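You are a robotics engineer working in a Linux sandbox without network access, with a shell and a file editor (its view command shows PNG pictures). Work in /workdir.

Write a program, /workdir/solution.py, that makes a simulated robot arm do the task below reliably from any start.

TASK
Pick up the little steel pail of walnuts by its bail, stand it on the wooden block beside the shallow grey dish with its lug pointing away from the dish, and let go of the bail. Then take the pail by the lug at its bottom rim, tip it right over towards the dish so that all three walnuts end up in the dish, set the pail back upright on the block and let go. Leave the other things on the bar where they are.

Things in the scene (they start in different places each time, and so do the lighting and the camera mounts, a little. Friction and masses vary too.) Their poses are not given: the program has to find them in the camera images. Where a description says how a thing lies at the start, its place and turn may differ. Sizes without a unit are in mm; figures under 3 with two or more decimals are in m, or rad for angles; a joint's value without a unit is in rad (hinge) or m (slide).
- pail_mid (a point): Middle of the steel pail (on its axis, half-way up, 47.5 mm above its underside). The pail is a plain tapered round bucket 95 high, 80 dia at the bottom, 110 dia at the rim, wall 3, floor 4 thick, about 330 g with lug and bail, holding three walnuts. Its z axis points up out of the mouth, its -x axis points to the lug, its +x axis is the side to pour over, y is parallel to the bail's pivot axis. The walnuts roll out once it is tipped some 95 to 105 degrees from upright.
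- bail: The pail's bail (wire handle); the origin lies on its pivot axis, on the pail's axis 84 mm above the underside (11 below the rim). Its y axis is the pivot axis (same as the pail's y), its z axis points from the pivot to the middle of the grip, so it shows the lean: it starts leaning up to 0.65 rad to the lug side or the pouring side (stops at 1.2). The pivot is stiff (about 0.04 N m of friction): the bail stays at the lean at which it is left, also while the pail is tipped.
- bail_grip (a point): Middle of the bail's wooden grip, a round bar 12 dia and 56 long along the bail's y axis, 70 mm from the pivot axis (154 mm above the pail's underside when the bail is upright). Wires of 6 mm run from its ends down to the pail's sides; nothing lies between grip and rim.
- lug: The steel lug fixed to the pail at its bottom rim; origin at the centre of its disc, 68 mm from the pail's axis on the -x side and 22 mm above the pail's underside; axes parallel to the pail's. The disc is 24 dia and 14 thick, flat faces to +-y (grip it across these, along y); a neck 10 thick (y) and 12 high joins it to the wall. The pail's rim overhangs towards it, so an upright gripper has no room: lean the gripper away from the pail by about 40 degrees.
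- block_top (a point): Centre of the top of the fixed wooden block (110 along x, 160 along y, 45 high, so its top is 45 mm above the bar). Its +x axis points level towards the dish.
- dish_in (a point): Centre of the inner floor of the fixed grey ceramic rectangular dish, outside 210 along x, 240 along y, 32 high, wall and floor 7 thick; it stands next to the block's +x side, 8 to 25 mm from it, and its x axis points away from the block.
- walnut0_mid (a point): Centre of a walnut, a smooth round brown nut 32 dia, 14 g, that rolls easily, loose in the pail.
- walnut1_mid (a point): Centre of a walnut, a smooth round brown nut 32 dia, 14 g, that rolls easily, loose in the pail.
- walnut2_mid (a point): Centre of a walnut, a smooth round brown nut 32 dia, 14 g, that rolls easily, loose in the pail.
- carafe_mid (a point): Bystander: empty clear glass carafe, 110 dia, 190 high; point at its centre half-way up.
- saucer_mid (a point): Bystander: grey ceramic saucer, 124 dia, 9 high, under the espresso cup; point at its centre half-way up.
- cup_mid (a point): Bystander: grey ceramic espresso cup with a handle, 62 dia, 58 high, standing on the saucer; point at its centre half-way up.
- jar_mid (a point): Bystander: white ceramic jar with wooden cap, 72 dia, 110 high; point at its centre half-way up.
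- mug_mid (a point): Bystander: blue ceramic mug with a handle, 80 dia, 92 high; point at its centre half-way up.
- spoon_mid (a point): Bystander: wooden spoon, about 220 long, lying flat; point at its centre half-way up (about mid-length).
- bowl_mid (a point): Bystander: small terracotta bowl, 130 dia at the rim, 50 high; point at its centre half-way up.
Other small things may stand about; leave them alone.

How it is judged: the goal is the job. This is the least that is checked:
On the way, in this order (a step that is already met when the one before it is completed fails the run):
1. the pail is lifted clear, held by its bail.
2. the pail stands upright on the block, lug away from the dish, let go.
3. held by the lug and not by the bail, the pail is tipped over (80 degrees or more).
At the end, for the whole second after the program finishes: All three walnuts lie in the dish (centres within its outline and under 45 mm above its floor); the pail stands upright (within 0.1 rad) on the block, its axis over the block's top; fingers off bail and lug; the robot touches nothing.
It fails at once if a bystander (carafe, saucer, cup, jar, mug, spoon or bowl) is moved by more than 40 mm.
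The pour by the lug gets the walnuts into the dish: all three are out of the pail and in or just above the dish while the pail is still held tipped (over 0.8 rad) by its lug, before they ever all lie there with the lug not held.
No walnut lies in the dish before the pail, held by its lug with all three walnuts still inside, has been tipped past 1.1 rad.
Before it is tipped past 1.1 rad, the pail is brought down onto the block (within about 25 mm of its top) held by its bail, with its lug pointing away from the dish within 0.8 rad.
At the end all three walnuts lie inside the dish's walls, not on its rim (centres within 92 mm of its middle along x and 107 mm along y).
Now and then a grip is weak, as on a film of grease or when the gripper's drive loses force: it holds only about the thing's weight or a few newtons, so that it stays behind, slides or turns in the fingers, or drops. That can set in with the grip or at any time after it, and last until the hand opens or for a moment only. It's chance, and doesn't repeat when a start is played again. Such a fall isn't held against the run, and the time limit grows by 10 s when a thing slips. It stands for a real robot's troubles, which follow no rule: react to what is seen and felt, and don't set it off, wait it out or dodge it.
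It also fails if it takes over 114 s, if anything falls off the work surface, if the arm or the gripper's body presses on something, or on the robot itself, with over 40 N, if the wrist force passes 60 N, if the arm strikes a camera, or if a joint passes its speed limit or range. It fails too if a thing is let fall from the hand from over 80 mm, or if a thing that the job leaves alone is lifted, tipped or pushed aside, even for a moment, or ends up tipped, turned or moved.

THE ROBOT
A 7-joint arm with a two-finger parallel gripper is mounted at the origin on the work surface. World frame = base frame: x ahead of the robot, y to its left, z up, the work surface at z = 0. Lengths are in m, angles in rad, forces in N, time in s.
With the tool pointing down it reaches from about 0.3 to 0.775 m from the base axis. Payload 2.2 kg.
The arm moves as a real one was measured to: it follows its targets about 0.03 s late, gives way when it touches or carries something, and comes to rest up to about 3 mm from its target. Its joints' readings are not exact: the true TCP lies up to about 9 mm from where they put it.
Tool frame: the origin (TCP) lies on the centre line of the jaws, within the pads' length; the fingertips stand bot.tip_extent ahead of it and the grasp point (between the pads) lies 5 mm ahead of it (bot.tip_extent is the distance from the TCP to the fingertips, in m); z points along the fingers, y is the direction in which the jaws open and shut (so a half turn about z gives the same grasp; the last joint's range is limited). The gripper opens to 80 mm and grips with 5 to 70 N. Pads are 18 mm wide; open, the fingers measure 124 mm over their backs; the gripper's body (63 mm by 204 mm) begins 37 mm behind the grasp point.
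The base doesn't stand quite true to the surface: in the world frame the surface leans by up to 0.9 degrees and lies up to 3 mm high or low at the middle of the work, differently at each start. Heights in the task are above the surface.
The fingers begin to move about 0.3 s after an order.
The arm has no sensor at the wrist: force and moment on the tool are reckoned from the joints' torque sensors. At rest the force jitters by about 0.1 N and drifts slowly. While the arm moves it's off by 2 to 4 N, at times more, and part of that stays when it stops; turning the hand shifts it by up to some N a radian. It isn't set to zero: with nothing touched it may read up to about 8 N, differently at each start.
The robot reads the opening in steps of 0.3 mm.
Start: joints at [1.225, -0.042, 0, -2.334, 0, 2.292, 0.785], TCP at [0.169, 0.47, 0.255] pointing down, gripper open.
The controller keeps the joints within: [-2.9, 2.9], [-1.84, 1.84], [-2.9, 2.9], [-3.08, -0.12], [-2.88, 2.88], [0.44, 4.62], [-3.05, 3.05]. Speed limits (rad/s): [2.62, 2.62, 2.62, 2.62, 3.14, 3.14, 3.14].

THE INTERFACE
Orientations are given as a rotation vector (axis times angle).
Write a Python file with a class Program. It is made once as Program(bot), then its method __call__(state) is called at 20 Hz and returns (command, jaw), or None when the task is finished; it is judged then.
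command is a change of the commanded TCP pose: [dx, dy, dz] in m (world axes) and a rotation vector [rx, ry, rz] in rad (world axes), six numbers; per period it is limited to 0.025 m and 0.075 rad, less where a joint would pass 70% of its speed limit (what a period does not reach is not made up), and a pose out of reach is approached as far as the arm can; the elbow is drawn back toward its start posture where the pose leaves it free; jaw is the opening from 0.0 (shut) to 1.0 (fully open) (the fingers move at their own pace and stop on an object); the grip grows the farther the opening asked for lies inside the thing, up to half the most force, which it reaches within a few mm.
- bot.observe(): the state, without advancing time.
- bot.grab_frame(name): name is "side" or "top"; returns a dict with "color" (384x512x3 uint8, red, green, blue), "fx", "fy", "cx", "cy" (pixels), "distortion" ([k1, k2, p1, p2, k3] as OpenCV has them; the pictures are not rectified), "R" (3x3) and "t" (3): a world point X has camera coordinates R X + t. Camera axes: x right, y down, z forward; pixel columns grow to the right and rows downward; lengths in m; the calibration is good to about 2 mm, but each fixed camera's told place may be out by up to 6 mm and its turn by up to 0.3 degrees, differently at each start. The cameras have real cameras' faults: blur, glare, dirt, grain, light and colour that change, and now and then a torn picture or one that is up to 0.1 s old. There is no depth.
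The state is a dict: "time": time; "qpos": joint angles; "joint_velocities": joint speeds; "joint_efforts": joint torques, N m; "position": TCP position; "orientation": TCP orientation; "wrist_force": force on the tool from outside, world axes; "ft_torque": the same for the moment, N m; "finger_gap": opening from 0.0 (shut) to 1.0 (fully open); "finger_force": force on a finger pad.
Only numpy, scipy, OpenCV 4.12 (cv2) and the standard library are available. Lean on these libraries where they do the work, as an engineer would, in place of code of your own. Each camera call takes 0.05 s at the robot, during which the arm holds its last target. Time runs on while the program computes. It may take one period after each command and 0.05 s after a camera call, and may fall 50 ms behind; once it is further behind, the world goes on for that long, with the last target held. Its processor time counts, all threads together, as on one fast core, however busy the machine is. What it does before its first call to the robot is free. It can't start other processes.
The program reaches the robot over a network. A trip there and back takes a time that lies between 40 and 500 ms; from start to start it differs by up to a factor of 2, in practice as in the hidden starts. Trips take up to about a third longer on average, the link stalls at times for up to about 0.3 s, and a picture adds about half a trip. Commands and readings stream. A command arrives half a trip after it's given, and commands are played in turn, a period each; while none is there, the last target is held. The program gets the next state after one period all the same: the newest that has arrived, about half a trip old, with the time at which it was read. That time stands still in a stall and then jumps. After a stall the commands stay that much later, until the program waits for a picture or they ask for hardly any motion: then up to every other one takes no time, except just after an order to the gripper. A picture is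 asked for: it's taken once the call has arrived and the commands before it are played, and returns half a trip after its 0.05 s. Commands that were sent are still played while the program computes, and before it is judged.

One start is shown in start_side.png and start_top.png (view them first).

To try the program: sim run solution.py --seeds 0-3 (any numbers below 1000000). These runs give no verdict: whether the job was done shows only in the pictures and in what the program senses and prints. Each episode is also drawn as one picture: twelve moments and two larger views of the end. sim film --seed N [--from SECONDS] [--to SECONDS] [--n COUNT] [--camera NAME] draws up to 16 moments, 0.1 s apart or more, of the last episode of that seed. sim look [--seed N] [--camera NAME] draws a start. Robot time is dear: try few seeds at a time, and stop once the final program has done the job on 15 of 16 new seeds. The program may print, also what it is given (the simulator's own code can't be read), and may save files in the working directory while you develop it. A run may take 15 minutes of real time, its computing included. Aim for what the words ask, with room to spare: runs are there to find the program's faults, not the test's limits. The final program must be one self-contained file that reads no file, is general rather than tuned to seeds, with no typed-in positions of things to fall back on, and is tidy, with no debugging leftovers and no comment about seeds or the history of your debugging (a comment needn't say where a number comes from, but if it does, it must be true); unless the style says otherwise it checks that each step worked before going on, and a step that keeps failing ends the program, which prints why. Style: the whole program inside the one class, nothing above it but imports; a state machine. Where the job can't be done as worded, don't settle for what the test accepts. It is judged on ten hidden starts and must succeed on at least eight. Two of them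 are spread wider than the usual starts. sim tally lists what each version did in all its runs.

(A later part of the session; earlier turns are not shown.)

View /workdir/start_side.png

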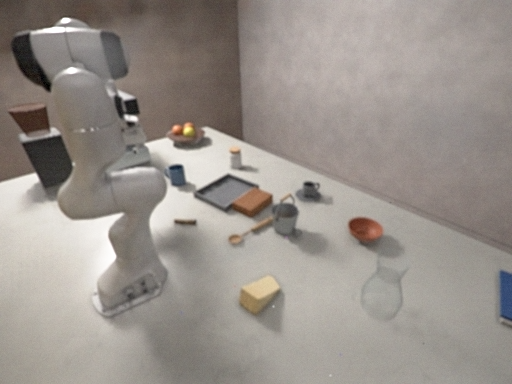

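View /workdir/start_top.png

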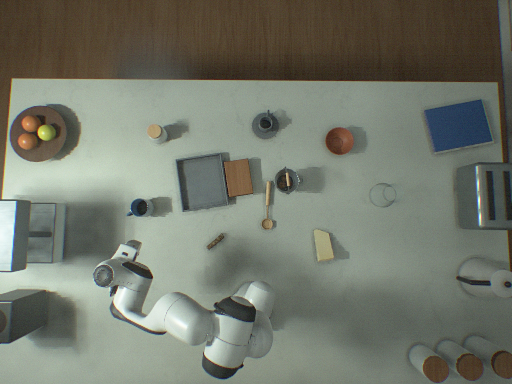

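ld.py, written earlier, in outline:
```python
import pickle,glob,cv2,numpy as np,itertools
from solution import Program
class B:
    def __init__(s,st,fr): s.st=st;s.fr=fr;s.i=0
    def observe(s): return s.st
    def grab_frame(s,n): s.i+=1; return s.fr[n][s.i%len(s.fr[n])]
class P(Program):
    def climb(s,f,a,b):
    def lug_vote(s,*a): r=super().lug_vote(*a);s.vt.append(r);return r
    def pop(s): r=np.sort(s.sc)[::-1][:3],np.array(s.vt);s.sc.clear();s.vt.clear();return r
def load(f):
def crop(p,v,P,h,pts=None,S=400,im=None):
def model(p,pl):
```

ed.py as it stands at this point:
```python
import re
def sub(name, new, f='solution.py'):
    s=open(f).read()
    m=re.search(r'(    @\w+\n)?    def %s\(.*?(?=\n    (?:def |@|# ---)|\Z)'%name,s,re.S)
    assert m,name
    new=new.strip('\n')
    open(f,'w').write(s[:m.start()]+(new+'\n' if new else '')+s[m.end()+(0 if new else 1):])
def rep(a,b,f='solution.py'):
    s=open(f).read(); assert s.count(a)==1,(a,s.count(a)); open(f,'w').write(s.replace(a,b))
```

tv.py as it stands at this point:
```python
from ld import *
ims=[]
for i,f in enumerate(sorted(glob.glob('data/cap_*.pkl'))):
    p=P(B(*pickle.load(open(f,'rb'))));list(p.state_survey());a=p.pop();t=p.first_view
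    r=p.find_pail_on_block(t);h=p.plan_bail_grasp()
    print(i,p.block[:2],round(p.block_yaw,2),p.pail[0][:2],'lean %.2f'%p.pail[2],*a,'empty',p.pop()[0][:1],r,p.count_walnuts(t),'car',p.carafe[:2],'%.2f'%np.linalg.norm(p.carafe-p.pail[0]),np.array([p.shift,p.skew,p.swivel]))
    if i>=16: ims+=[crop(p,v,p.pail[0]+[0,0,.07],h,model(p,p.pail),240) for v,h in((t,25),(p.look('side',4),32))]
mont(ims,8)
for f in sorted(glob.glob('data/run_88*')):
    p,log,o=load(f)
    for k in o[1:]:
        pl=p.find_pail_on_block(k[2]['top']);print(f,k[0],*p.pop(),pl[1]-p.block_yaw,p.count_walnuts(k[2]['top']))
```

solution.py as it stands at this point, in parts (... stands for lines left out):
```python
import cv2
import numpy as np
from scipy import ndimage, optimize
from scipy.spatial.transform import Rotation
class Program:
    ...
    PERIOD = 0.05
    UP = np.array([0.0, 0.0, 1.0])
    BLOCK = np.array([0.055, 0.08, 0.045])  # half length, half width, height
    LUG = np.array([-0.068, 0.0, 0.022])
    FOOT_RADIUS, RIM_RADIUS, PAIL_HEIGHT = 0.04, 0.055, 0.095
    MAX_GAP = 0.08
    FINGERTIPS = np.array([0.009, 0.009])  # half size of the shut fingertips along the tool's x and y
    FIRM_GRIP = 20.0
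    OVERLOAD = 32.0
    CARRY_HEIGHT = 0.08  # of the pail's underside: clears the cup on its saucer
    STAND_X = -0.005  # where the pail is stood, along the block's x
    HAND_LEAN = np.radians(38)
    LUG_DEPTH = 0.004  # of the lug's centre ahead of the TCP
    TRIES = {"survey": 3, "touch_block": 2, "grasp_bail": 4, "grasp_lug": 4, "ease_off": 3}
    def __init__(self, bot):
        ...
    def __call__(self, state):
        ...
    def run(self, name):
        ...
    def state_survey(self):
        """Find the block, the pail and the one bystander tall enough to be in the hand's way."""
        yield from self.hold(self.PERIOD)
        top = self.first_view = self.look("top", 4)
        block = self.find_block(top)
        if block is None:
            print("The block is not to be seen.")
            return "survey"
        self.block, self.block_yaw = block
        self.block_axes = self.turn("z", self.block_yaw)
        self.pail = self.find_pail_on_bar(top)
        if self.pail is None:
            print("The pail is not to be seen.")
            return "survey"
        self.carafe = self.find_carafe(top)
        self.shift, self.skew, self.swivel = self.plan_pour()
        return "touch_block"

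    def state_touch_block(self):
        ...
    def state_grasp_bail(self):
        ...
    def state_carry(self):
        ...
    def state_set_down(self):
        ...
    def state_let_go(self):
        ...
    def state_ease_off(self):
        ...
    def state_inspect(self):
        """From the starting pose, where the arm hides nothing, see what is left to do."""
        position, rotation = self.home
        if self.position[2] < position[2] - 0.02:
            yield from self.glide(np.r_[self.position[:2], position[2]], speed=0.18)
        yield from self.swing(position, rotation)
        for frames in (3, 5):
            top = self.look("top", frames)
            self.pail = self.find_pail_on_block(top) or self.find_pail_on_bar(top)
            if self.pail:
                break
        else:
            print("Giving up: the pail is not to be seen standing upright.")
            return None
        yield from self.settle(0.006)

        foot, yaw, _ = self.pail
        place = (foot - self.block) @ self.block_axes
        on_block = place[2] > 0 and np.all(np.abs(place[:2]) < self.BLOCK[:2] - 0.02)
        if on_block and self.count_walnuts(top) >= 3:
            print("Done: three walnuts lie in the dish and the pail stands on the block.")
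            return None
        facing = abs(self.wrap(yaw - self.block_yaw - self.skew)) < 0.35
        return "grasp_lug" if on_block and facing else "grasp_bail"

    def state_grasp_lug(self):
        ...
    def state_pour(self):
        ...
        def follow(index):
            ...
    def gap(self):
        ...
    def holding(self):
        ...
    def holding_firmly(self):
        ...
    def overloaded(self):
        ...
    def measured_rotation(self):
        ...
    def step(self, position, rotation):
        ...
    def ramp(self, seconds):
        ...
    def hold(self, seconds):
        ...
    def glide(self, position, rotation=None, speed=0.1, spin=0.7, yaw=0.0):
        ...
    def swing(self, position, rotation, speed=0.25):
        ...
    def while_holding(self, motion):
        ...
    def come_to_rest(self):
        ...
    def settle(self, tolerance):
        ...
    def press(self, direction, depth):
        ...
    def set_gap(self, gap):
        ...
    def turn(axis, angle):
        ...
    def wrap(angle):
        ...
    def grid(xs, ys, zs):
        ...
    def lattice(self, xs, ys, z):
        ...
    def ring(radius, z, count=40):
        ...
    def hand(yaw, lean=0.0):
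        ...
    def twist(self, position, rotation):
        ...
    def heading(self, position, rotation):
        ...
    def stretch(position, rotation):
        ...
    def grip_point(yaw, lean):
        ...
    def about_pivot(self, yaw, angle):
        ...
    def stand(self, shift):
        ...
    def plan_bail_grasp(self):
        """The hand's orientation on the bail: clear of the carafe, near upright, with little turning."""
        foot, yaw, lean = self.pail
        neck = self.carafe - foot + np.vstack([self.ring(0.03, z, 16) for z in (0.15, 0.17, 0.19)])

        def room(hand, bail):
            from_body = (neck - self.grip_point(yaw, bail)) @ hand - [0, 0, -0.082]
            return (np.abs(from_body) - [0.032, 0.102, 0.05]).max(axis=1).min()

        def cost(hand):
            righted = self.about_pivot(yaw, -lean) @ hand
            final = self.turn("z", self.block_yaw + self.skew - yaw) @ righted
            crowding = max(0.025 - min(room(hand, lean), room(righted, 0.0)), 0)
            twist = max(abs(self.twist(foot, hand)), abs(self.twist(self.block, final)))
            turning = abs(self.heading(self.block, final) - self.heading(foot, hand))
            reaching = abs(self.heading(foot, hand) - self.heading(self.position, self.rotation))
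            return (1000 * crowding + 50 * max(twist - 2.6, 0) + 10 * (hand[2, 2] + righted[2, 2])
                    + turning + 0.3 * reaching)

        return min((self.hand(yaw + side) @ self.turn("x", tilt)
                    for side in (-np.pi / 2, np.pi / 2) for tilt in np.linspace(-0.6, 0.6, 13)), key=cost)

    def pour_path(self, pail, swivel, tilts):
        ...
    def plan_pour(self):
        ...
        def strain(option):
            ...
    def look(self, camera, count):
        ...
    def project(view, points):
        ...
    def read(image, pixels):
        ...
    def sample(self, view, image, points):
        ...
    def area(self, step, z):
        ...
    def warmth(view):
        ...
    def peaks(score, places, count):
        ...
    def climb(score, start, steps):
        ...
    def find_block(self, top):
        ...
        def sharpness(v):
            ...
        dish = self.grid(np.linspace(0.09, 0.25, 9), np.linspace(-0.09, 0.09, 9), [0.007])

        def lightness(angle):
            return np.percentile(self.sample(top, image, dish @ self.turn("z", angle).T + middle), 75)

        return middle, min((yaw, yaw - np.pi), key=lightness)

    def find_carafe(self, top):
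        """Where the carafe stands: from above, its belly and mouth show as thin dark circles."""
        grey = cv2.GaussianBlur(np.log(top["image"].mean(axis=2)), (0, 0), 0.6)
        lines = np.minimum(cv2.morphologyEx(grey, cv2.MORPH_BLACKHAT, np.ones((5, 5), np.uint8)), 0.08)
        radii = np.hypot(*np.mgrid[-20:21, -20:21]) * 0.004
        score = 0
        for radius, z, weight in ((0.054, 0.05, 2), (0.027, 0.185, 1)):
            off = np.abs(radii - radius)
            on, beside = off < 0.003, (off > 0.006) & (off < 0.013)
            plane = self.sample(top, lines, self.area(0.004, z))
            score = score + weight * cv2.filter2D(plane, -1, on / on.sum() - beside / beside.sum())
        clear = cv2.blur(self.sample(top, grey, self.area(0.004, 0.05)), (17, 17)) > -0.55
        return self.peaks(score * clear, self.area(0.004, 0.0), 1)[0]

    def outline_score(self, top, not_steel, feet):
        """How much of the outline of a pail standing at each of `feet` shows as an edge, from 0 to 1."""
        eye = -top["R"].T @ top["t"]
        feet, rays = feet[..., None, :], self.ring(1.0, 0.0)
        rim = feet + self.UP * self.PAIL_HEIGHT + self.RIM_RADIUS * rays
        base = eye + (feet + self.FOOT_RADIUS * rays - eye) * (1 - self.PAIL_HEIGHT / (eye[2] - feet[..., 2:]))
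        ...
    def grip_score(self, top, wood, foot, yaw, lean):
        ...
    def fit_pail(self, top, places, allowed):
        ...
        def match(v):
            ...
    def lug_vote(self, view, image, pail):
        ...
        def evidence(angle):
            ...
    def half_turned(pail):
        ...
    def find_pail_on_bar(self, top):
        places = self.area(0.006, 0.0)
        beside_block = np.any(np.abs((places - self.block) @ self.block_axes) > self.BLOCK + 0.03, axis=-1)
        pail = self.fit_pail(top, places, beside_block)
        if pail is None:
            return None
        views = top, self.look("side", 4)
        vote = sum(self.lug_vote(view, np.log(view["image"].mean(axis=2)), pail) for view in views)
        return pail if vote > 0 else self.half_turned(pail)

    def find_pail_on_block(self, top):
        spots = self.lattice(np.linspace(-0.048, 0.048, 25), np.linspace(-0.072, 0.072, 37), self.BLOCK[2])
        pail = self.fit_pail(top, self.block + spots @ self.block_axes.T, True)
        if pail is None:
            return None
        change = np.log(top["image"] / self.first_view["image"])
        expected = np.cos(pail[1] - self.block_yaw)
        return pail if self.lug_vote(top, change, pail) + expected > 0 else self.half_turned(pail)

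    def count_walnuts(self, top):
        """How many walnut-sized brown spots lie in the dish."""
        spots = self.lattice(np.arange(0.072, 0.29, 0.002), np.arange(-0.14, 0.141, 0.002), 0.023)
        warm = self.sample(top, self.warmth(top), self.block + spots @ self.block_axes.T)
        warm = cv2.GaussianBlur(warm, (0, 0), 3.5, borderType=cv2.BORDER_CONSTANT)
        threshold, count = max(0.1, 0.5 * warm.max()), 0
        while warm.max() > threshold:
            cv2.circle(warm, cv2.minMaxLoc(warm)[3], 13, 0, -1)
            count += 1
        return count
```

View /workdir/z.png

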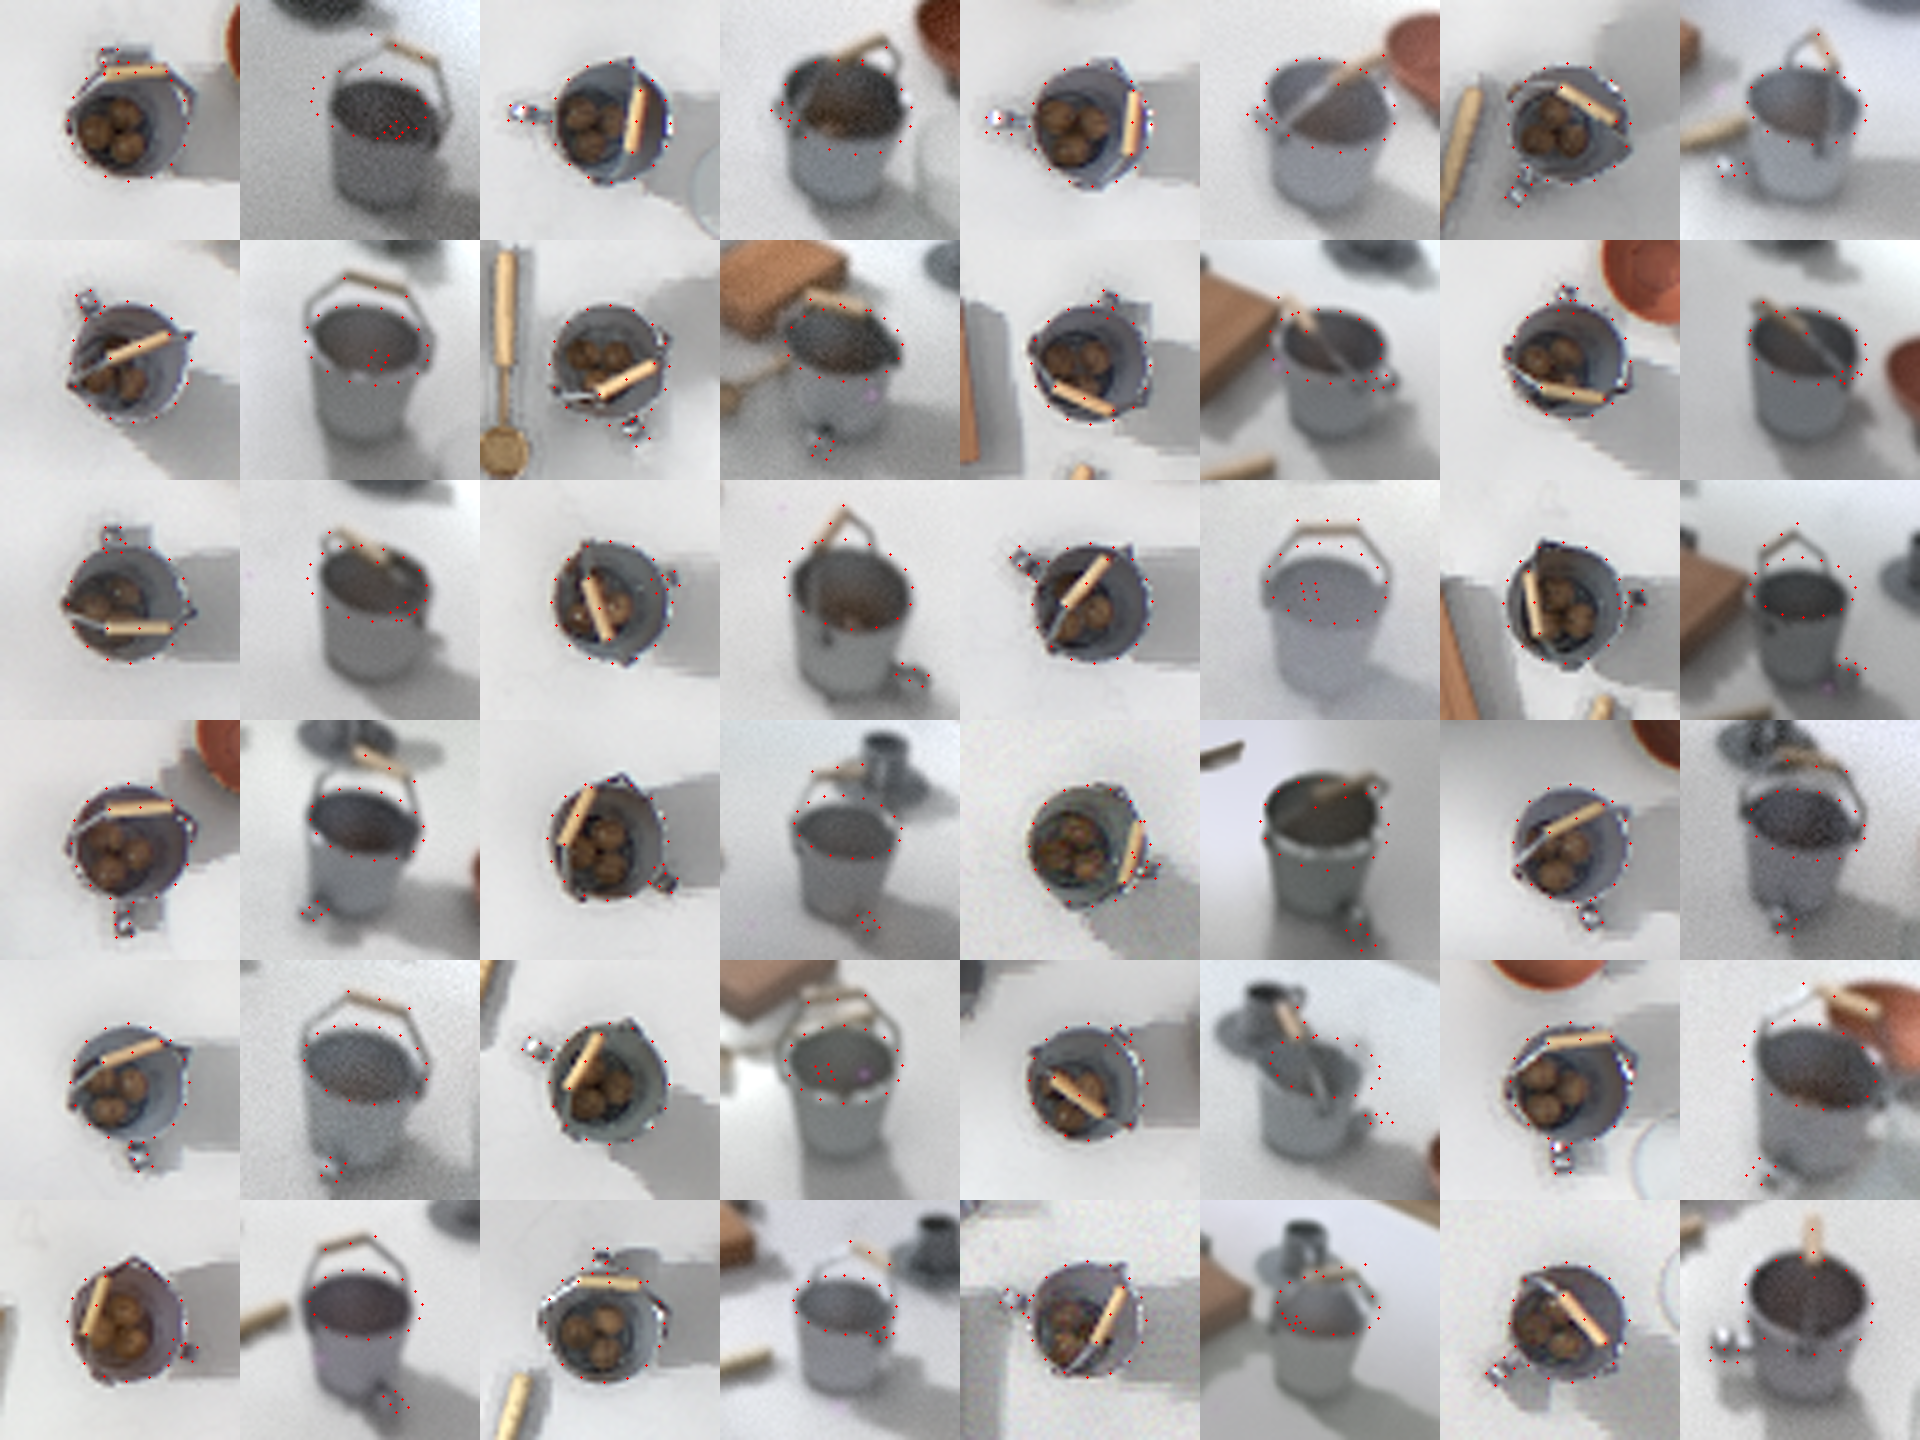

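```bash
cd /workdir; cat > t5.py <<'E'
from ld import *
class Q(P):
    def climb(s,f,a,b):
        r=Program.climb(f,a,b)
        if len(a)==4: s.c.append(r)
        return r
ims=[]
for i,f in enumerate(sorted(glob.glob('data/cap_*.pkl'))):
    p=Q(B(*pickle.load(open(f,'rb'))));p.c=[];list(p.state_survey());t=p.first_view;im=t['image'];warm=p.warmth(t)
    ns=cv2.GaussianBlur(np.minimum(im[...,0],1)+warm,(0,0),.6);wood=im@np.float32([.8,.35,-1]);o=[]
    for v,s in sorted(p.c,key=lambda r:-r[1])[:2]:
        ft=np.r_[v[:2],0];ring=ft+p.ring(.047,.095)
        o.append(np.array([*v[:2],s,p.outline_score(t,ns,ft),p.grip_score(t,wood,ft,*v[2:]),np.median(p.sample(t,warm,ring)),np.median(p.sample(t,im,ring)),p.sample(t,warm,(ft+p.grip_point(*v[2:]))[None])[0]]))
    print(i,*o)
    if i in (3,17,24,39,35,10): ims.append(crop(p,t,np.array([.45,-.5,.05]),45))
mont(ims,3)
E
python3 t5.py
```

View /workdir/z.png

```text
0 [ 0.509 -0.318  0.147  0.622  0.379  0.     0.476  0.488] [ 0.759 -0.098  0.034  0.59   0.098  0.     0.59   0.061]
1 [ 0.454 -0.427  0.152  0.661  0.349  0.042  0.397  0.502] [ 0.788 -0.071  0.02   0.527  0.072  0.     0.641  0.   ]
2 [ 0.386 -0.224  0.161  0.613  0.428  0.003  0.496  0.494] [ 0.464 -0.094  0.045  0.351  0.367  0.019  0.675  0.398]
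3 [ 0.459 -0.402  0.105  0.538  0.363  0.102  0.379  0.481] [ 0.734 -0.152  0.028  0.568  0.088  0.     0.567  0.086]
4 [ 0.507 -0.322  0.098  0.531  0.345  0.036  0.514  0.437] [ 0.519 -0.296  0.038  0.338  0.333  0.012  0.719  0.434]
5 [ 0.538 -0.292  0.133  0.61   0.358  0.001  0.44   0.538] [ 0.843 -0.157  0.032  0.569  0.098  0.     0.704  0.017]
6 [ 0.513 -0.241  0.126  0.614  0.333  0.003  0.446  0.389] [ 0.478 -0.233  0.034  0.317  0.341  0.     0.663  0.392]
7 [ 0.564 -0.255  0.126  0.571  0.386  0.075  0.416  0.468] [ 0.781 -0.112  0.031  0.609  0.084  0.     0.601  0.   ]
8 [ 0.367 -0.311  0.085  0.481  0.365  0.     0.517  0.436] [ 0.731 -0.087  0.027  0.578  0.081  0.     0.491  0.029]
9 [ 0.522 -0.269  0.133  0.641  0.323  0.001  0.511  0.431] [0.616 0.153 0.029 0.375 0.206 0.    0.574 0.467]
10 [ 0.475 -0.39   0.092  0.505  0.363  0.     0.611  0.348] [ 0.701 -0.081  0.026  0.541  0.088  0.     0.608  0.07 ]
11 [ 0.484 -0.297  0.132  0.629  0.333  0.     0.431  0.479] [ 0.753 -0.139  0.022  0.512  0.084  0.     0.58   0.066]
12 [ 0.616 -0.203  0.085  0.55   0.282  0.087  0.452  0.377] [ 0.758 -0.078  0.029  0.589  0.083  0.     0.569  0.   ]
13 [ 0.463 -0.244  0.122  0.616  0.321  0.01   0.521  0.426] [ 0.746 -0.204  0.028  0.573  0.084  0.     0.583  0.004]
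14 [ 0.462 -0.27   0.124  0.612  0.332  0.002  0.475  0.479] [ 0.759 -0.061  0.018  0.488  0.077  0.     0.612  0.072]
15 [ 0.583 -0.1    0.081  0.556  0.263  0.015  0.492  0.429] [ 0.785 -0.166  0.032  0.631  0.079  0.     0.566  0.   ]
16 [ 0.564 -0.301  0.046  0.38   0.321  0.059  0.491  0.449] [ 0.555 -0.321  0.036  0.394  0.234  0.034  0.508  0.44 ]
17 [ 0.433 -0.397  0.18   0.668  0.403  0.008  0.427  0.53 ] [ 0.44  -0.362  0.044  0.327  0.407  0.001  0.893  0.528]
18 [ 0.452 -0.405  0.107  0.499  0.432  0.039  0.497  0.461] [ 0.741 -0.103  0.022  0.534  0.078  0.     0.576  0.07 ]
19 [ 0.464 -0.286  0.099  0.505  0.389  0.008  0.574  0.364] [ 0.443 -0.252  0.051  0.394  0.331  0.002  0.753  0.378]
20 [ 0.499 -0.318  0.074  0.488  0.309  0.011  0.476  0.388] [ 0.458 -0.346  0.03   0.323  0.291  0.006  0.7    0.408]
21 [ 0.414 -0.196  0.084  0.457  0.4    0.016  0.517  0.421] [ 0.696 -0.112  0.024  0.551  0.079  0.     0.573  0.053]
22 [ 0.468 -0.253  0.139  0.618  0.365  0.     0.452  0.473] [ 0.721 -0.101  0.03   0.61   0.08   0.     0.528  0.   ]
23 [ 0.517 -0.332  0.116  0.644  0.281  0.013  0.42   0.394] [ 0.759 -0.122  0.031  0.593  0.088  0.     0.564  0.084]
24 [ 0.489 -0.307  0.082  0.562  0.259  0.003  0.467  0.324] [ 0.74  -0.103  0.032  0.571  0.097  0.     0.546  0.092]
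25 [ 0.386 -0.331  0.112  0.635  0.279  0.004  0.437  0.457] [ 0.777 -0.1    0.036  0.617  0.095  0.     0.543  0.064]
26 [ 0.478 -0.304  0.15   0.685  0.319  0.004  0.377  0.39 ] [ 0.76  -0.054  0.025  0.53   0.088  0.     0.577  0.042]
27 [ 0.513 -0.124  0.119  0.65   0.281  0.005  0.448  0.373] [ 0.723 -0.118  0.03   0.573  0.092  0.     0.513  0.   ]
28 [ 0.561 -0.297  0.109  0.548  0.363  0.07   0.413  0.392] [ 0.761 -0.115  0.033  0.604  0.092  0.011  0.575  0.102]
29 [ 0.563 -0.218  0.092  0.528  0.329  0.094  0.393  0.479] [ 0.755 -0.098  0.027  0.585  0.08   0.     0.547  0.   ]
30 [ 0.387 -0.323  0.11   0.581  0.327  0.071  0.471  0.414] [ 0.785 -0.188  0.03   0.617  0.08   0.001  0.567  0.038]
31 [ 0.559 -0.321  0.093  0.512  0.356  0.     0.617  0.382] [ 0.732 -0.137  0.022  0.547  0.074  0.     0.482  0.   ]
32 [ 0.488 -0.355  0.092  0.536  0.321  0.     0.532  0.397] [ 0.458 -0.377  0.037  0.343  0.313  0.     0.699  0.393]
33 [ 0.39  -0.214  0.148  0.635  0.367  0.01   0.469  0.488] [ 0.444 -0.143  0.039  0.328  0.362  0.001  0.957  0.448]
34 [ 0.604 -0.271  0.102  0.56   0.325  0.     0.514  0.537] [ 0.708 -0.113  0.021  0.54   0.072  0.     0.557  0.038]
35 [ 0.49  -0.442  0.11   0.572  0.335  0.047  0.461  0.374] [ 0.775 -0.111  0.024  0.548  0.079  0.     0.606  0.045]
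36 [ 0.457 -0.223  0.072  0.498  0.289  0.159  0.482  0.475] [ 0.765 -0.13   0.022  0.492  0.09   0.075  0.558  0.127]
37 [ 0.518 -0.136  0.058  0.411  0.342  0.032  0.589  0.351] [0.503 0.279 0.026 0.325 0.244 0.    0.678 0.548]
38 [ 0.618 -0.211  0.081  0.481  0.35   0.015  0.539  0.394] [ 0.759 -0.058  0.024  0.515  0.089  0.     0.681  0.   ]
39 [ 0.389 -0.374  0.14   0.602  0.387  0.011  0.463  0.417] [ 0.769 -0.127  0.027  0.566  0.083  0.     0.626  0.   ]
```

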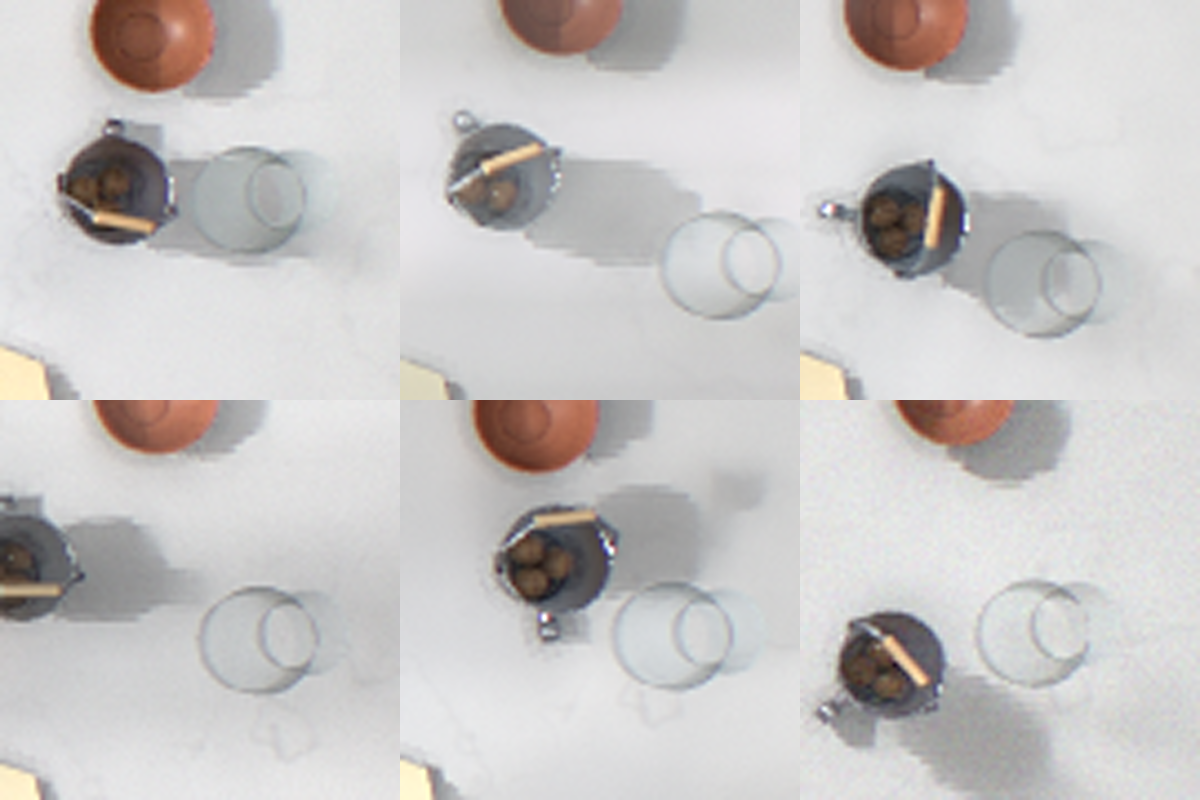

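```bash
cd /workdir; cat > e3.py <<'E'
from ed import *
rep("[self.ring(0.03, z, 16) for z in (0.15, 0.17, 0.19)]","[self.ring(r, z) for r, z in ((0.03, 0.14), (0.035, 0.165), (0.042, 0.19))]")
rep("max(0.025 - min(room","max(0.02 - min(room")
sub('find_carafe','''
    def find_carafe(self, top):
        """Where the carafe stands: from above, its belly and neck show as thin, unbroken dark circles."""
        grey = cv2.GaussianBlur(np.log(top["image"].mean(axis=2)), (0, 0), 0.6)
        lines = cv2.morphologyEx(grey, cv2.MORPH_BLACKHAT, np.ones((5, 5), np.uint8))
        lines = np.minimum(lines, 0.06) * (self.warmth(top) < 0.15)
        radii = np.hypot(*np.mgrid[-20:21, -20:21]) * 0.004
        score = cv2.blur(self.sample(top, grey, self.area(0.004, 0.05)), (17, 17)) > -0.5
        for radius, z in ((0.054, 0.05), (0.028, 0.14)):
            off = np.abs(radii - radius)
            on, beside = off < 0.003, (off > 0.006) & (off < 0.013)
            plane = self.sample(top, lines, self.area(0.004, z))
            score = score * np.maximum(cv2.filter2D(plane, -1, on / on.sum() - beside / beside.sum()), 0)
        return self.peaks(score, self.area(0.004, 0.0), 1)[0]
''')
sub('fit_pail','''
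    def fit_pail(self, top, ground, places, allowed=True):
        """The upright pail's pose, up to a half turn, among the allowed places; None if it is not there.

        `ground` is a picture in which what the pail stands on is lighter than the pail.
        """
        image, warm = top["image"], self.warmth(top)
        ground = cv2.morphologyEx(ground, cv2.MORPH_OPEN, np.ones((3, 3), np.uint8))
        ground = cv2.GaussianBlur(ground, (0, 0), 0.6)
        wood = image @ np.float32([0.8, 0.35, -1.0])
        yaws, leans, _ = self.grid(np.arange(0, np.pi, 0.08), np.arange(-1.2, 1.21, 0.05), [0]).T
        height = places[0, 0, 2]

        def match(v):
            spot = np.r_[v[:2], height]
            return self.outline_score(top, ground, spot) ** 2 * self.grip_score(top, wood, spot, *v[2:])

        best, best_score = None, 0.05
        for place in self.peaks(self.outline_score(top, ground, places) * allowed, places, 6):
            k = np.argmax(self.grip_score(top, wood, place, yaws, leans))
            start = np.r_[place[:2], yaws[k], leans[k]]
            (x, y, yaw, lean), score = self.climb(match, start, [0.003, 0.003, 0.05, 0.04])
            foot = np.array([x, y, height])
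            wall = foot + self.ring(0.047, self.PAIL_HEIGHT)
            steel = np.median(self.sample(top, warm, wall)) < 0.3 and np.median(self.sample(top, image, wall)) < 0.85
            wooden = self.sample(top, warm, foot + self.grip_point(yaw, lean)[None])[0] > 0.16
            if steel and wooden and score > best_score:
                best, best_score = (foot, yaw, lean), score
        return best
''')
s=open('solution.py').read().replace('not_steel','ground');open('solution.py','w').write(s)
rep("self.fit_pail(top, places, beside_block)",'self.fit_pail(top, np.minimum(top["image"][..., 0], 1), places, beside_block)')
rep("        pail = self.fit_pail(top, self.block + spots @ self.block_axes.T, True)",'        ground = np.minimum(top["image"][..., 0], 1) + self.warmth(top)\n        pail = self.fit_pail(top, ground, self.block + spots @ self.block_axes.T)')
sub('count_walnuts','''
    def count_walnuts(self, top):
        """How many walnut-sized brown spots have appeared in the dish."""
        spots = self.lattice(np.arange(0.072, 0.29, 0.002), np.arange(-0.14, 0.141, 0.002), 0.023)
        spots = self.block + spots @ self.block_axes.T
        before, after = (self.sample(view, view["image"] @ np.float32([1, 0, -1]), spots)
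                         for view in (self.first_view, top))
        brown = cv2.GaussianBlur(after - before - np.median(after - before), (0, 0), 3.5, borderType=cv2.BORDER_CONSTANT)
        threshold, count = max(0.06, 0.5 * brown.max()), 0
        while brown.max() > threshold:
            cv2.circle(brown, cv2.minMaxLoc(brown)[3], 13, 0, -1)
            count += 1
        return count
''')
E
python3 e3.py; sed -i 's/^    def pop/    def count_walnuts(s,t):\n        o=cv2.GaussianBlur;m=[]\n        def g(*a,**k): r=o(*a,**k);m.append(round(float(r.max()),3));return r\n        cv2.GaussianBlur=g;n=super().count_walnuts(t);cv2.GaussianBlur=o;return n,m[0]\n    def pop/' ld.py; sed -i "s/pl\[1\]-p.block_yaw,/(pl[0]-p.block)@p.block_axes,round(pl[2],3),/" tv.py; python3 tv.py
```

```text
0 [ 0.566 -0.039] 1.28 [ 0.509 -0.317] lean 0.17 [0.164 0.033 0.03 ] [-2.212 -1.75 ] empty [0.008] None (0, 0.0) car [ 0.372 -0.508] 0.23 [0. 0. 0.]
1 [0.577 0.166] 1.84 [ 0.455 -0.426] lean 0.56 [0.179 0.049 0.02 ] [1.287 2.386] empty [0.011] None (0, 0.0) car [ 0.456 -0.576] 0.15 [0. 0. 0.]
2 [0.453 0.018] 1.33 [ 0.386 -0.225] lean -0.25 [0.17  0.025 0.025] [0.718 0.568] empty [0.02] None (0, 0.0) car [ 0.472 -0.524] 0.31 [0. 0. 0.]
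3 [0.547 0.016] 1.61 [ 0.459 -0.401] lean 0.51 [0.15  0.037 0.026] [2.2   0.337] empty [0.006] None (0, 0.0) car [ 0.456 -0.54 ] 0.14 [0. 0. 0.]
4 [0.563 0.047] 1.5 [ 0.508 -0.322] lean 0.32 [0.121 0.034 0.028] [-2.603 -0.936] empty [0.006] None (0, 0.0) car [ 0.456 -0.568] 0.25 [0. 0. 0.]
5 [ 0.641 -0.063] 1.31 [ 0.538 -0.292] lean -0.00 [0.161 0.041 0.035] [-3.17   0.969] empty [0.006] None (0, 0.0) car [ 0.44  -0.532] 0.26 [0.   0.   0.15]
6 [ 0.592 -0.032] 1.44 [ 0.512 -0.241] lean 0.25 [0.139 0.036 0.019] [-1.509 -2.324] empty [0.013] None (0, 0.0) car [ 0.452 -0.584] 0.35 [0. 0. 0.]
7 [ 0.584 -0.015] 1.4 [ 0.567 -0.257] lean -0.54 [0.155 0.031 0.017] [1.645 1.974] empty [0.005] None (0, 0.0) car [ 0.396 -0.532] 0.32 [0. 0. 0.]
8 [ 0.51  -0.026] 1.73 [ 0.367 -0.312] lean -0.59 [0.1   0.029 0.026] [ 0.974 -0.19 ] empty [0.007] None (0, 0.0) car [ 0.388 -0.588] 0.28 [0. 0. 0.]
9 [0.596 0.044] 1.73 [ 0.522 -0.27 ] lean 0.49 [0.142 0.034 0.024] [1.732 0.354] empty [0.01] None (0, 0.0) car [ 0.468 -0.516] 0.25 [0. 0. 0.]
10 [ 0.476 -0.059] 1.29 [ 0.475 -0.39 ] lean -0.19 [0.111 0.025 0.023] [-2.785 -0.976] empty [0.007] None (0, 0.0) car [ 0.388 -0.616] 0.24 [0. 0. 0.]
11 [0.473 0.079] 1.35 [ 0.484 -0.298] lean 0.02 [0.144 0.029 0.02 ] [-3.154 -0.822] empty [0.01] None (0, 0.0) car [ 0.364 -0.588] 0.31 [0. 0. 0.]
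12 [0.458 0.181] 1.38 [ 0.616 -0.203] lean -0.51 [0.116 0.048 0.025] [2.51  0.681] empty [0.014] None (0, 0.0) car [ 0.42  -0.548] 0.40 [0.   0.   0.15]
13 [ 0.682 -0.038] 1.43 [ 0.463 -0.244] lean 0.32 [0.134 0.033 0.027] [ 0.987 -0.118] empty [0.01] None (0, 0.0) car [ 0.488 -0.62 ] 0.38 [0.01 0.   0.15]
14 [0.677 0.117] 1.79 [ 0.462 -0.269] lean 0.22 [0.141 0.041 0.018] [1.973 0.217] empty [0.01] None (0, 0.0) car [ 0.396 -0.62 ] 0.36 [0. 0. 0.]
15 [0.444 0.112] 1.3 [ 0.583 -0.1  ] lean 0.34 [0.1   0.04  0.033] [ 1.259 -0.218] empty [0.013] None (0, 0.0) car [ 0.412 -0.58 ] 0.51 [0. 0. 0.]
16 [0.464 0.114] 1.57 [ 0.571 -0.306] lean -0.47 [0.085 0.032 0.023] [-1.043 -0.692] empty [0.016] None (0, 0.0) car [ 0.412 -0.544] 0.29 [0. 0. 0.]
17 [0.545 0.121] 1.51 [ 0.433 -0.397] lean 0.11 [0.19  0.035 0.025] [-2.545  0.098] empty [0.008] None (0, 0.0) car [ 0.372 -0.54 ] 0.16 [0. 0. 0.]
18 [0.522 0.139] 1.43 [ 0.453 -0.407] lean 0.31 [0.126 0.025 0.023] [-2.407 -1.36 ] empty [0.022] None (0, 0.0) car [ 0.456 -0.576] 0.17 [0.01 0.   0.  ]
19 [ 0.44  -0.047] 1.67 [ 0.463 -0.286] lean 0.21 [0.114 0.039 0.038] [-2.215 -2.149] empty [0.005] None (0, 0.0) car [ 0.388 -0.528] 0.25 [0. 0. 0.]
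20 [0.614 0.132] 1.62 [ 0.499 -0.317] lean -0.10 [0.087 0.051 0.029] [-3.133 -0.659] empty [0.026] None (0, 0.0) car [ 0.356 -0.516] 0.24 [0.   0.   0.15]
21 [0.495 0.006] 1.66 [ 0.417 -0.197] lean -0.27 [0.12  0.029 0.024] [2.597 0.696] empty [0.016] None (0, 0.0) car [ 0.412 -0.6  ] 0.40 [0. 0. 0.]
22 [ 0.45  -0.093] 1.7 [ 0.468 -0.253] lean 0.56 [0.16  0.037 0.028] [0.723 0.01 ] empty [0.012] None (0, 0.0) car [ 0.4 -0.5] 0.26 [0. 0. 0.]
23 [0.528 0.117] 1.32 [ 0.516 -0.332] lean 0.53 [0.129 0.035 0.029] [1.629 1.498] empty [0.018] None (0, 0.0) car [ 0.352 -0.56 ] 0.28 [0.   0.   0.15]
24 [0.464 0.109] 1.47 [ 0.489 -0.307] lean 0.40 [0.094 0.03  0.025] [1.883 1.331] empty [0.014] None (0, 0.0) car [ 0.412 -0.552] 0.26 [0. 0. 0.]
25 [0.631 0.091] 1.31 [ 0.386 -0.331] lean 0.33 [0.138 0.033 0.026] [0.942 2.31 ] empty [0.005] None (0, 0.0) car [ 0.428 -0.552] 0.22 [0.   0.   0.45]
26 [0.581 0.089] 1.32 [ 0.478 -0.304] lean -0.30 [0.165 0.029 0.024] [-3.784  0.515] empty [0.023] None (0, 0.0) car [ 0.388 -0.536] 0.25 [0.  0.  0.3]
27 [0.461 0.025] 1.83 [ 0.512 -0.125] lean 0.46 [0.121 0.036 0.029] [ 1.814 -1.182] empty [0.011] None (0, 0.0) car [ 0.356 -0.488] 0.39 [0. 0. 0.]
28 [0.583 0.046] 1.7 [ 0.562 -0.299] lean 0.34 [0.158 0.034 0.032] [2.891 0.764] empty [0.005] None (0, 0.0) car [ 0.372 -0.588] 0.35 [0. 0. 0.]
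29 [0.541 0.157] 1.42 [ 0.563 -0.218] lean 0.56 [0.137 0.027 0.026] [1.659 0.937] empty [0.014] None (0, 0.0) car [ 0.408 -0.568] 0.38 [0.01 0.   0.15]
30 [0.56  0.018] 1.48 [ 0.387 -0.322] lean -0.43 [0.142 0.047 0.033] [2.059 1.757] empty [0.011] None (0, 0.0) car [ 0.372 -0.576] 0.25 [0. 0. 0.]
31 [0.603 0.115] 1.58 [ 0.557 -0.322] lean 0.26 [0.116 0.025 0.022] [ 2.767 -0.099] empty [0.009] None (0, 0.0) car [ 0.412 -0.548] 0.27 [0.01 0.   0.  ]
32 [ 0.568 -0.002] 1.45 [ 0.487 -0.355] lean 0.34 [0.104 0.028 0.027] [1.939 0.092] empty [0.005] None (0, 0.0) car [ 0.436 -0.528] 0.18 [0. 0. 0.]
33 [0.497 0.03 ] 1.65 [ 0.39  -0.213] lean -0.48 [0.171 0.052 0.028] [-2.741 -0.143] empty [0.011] None (0, 0.0) car [ 0.392 -0.532] 0.32 [0. 0. 0.]
34 [ 0.504 -0.005] 1.46 [ 0.603 -0.27 ] lean 0.39 [0.127 0.02  0.019] [ 1.23  -0.087] empty [0.018] None (0, 0.0) car [ 0.436 -0.576] 0.35 [0. 0. 0.]
35 [0.526 0.04 ] 1.49 [ 0.49  -0.442] lean 0.52 [0.124 0.023 0.023] [2.409 0.107] empty [0.009] None (0, 0.0) car [ 0.416 -0.568] 0.15 [0. 0. 0.]
36 [0.48  0.152] 1.33 [ 0.457 -0.224] lean 0.56 [0.115 0.029 0.027] [2.163 0.969] empty [0.006] None (0, 0.0) car [ 0.38  -0.552] 0.34 [0.   0.   0.15]
37 [0.533 0.168] 1.3 [ 0.517 -0.137] lean -0.49 [0.082 0.027 0.019] [-1.262  0.234] empty [0.014] None (0, 0.0) car [ 0.444 -0.54 ] 0.41 [0.   0.   0.45]
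38 [ 0.578 -0.03 ] 1.56 [ 0.618 -0.212] lean 0.20 [0.108 0.025 0.015] [-1.797 -0.855] empty [0.006] None (0, 0.0) car [ 0.456 -0.512] 0.34 [0. 0. 0.]
39 [ 0.517 -0.09 ] 1.49 [ 0.389 -0.374] lean 0.02 [0.174 0.041 0.025] [-2.035 -3.155] empty [0.017] None (0, 0.0) car [ 0.42  -0.528] 0.16 [0. 0. 0.]
data/run_884191207.pkl inspect [0.139 0.006 0.006] [2.316] [-0.025  0.002  0.045] 0.357 (0, 0.004)
data/run_884191979.pkl inspect [0.1   0.018 0.017] [1.763] [ 0.008 -0.     0.045] -0.038 (0, 0.018)
data/run_884197190.pkl inspect [0.114 0.009 0.007] [2.3] [-0.001  0.015  0.045] 0.044 (0, 0.021)
data/run_884198524.pkl inspect [0.065 0.018 0.012] [1.718] [0.002 0.002 0.045] 0.014 (0, 0.003)
data/run_886861979.pkl inspect [0.106 0.009 0.008] [1.649] [-0.001 -0.     0.045] 0.03 (0, 0.025)
data/run_886861979.pkl verify [0.129 0.007 0.005] [1.046] [-0.001 -0.001  0.045] 0.034 (3, 0.311)
data/run_886868524.pkl inspect [0.07  0.022 0.014] [1.352] [-0.005 -0.005  0.045] 0.067 (0, 0.005)
data/run_886868524.pkl verify [0.086 0.01  0.009] [1.128] [-0.006 -0.006  0.045] 0.093 (3, 0.278)
data/run_886871207.pkl inspect [0.097 0.008 0.007] [2.253] [-0.001  0.002  0.045] 0.001 (0, 0.004)
data/run_886871207.pkl verify [0.128 0.006 0.005] [2.14] [-0.001  0.003  0.045] 0.005 (3, 0.229)
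data/run_886877190.pkl inspect [0.077 0.009 0.007] [2.936] [ 0.001 -0.008  0.045] 0.001 (0, 0.024)
data/run_886877190.pkl verify [0.09  0.036 0.005] [2.639] [ 0.001 -0.01   0.045] 0.003 (3, 0.261)
```

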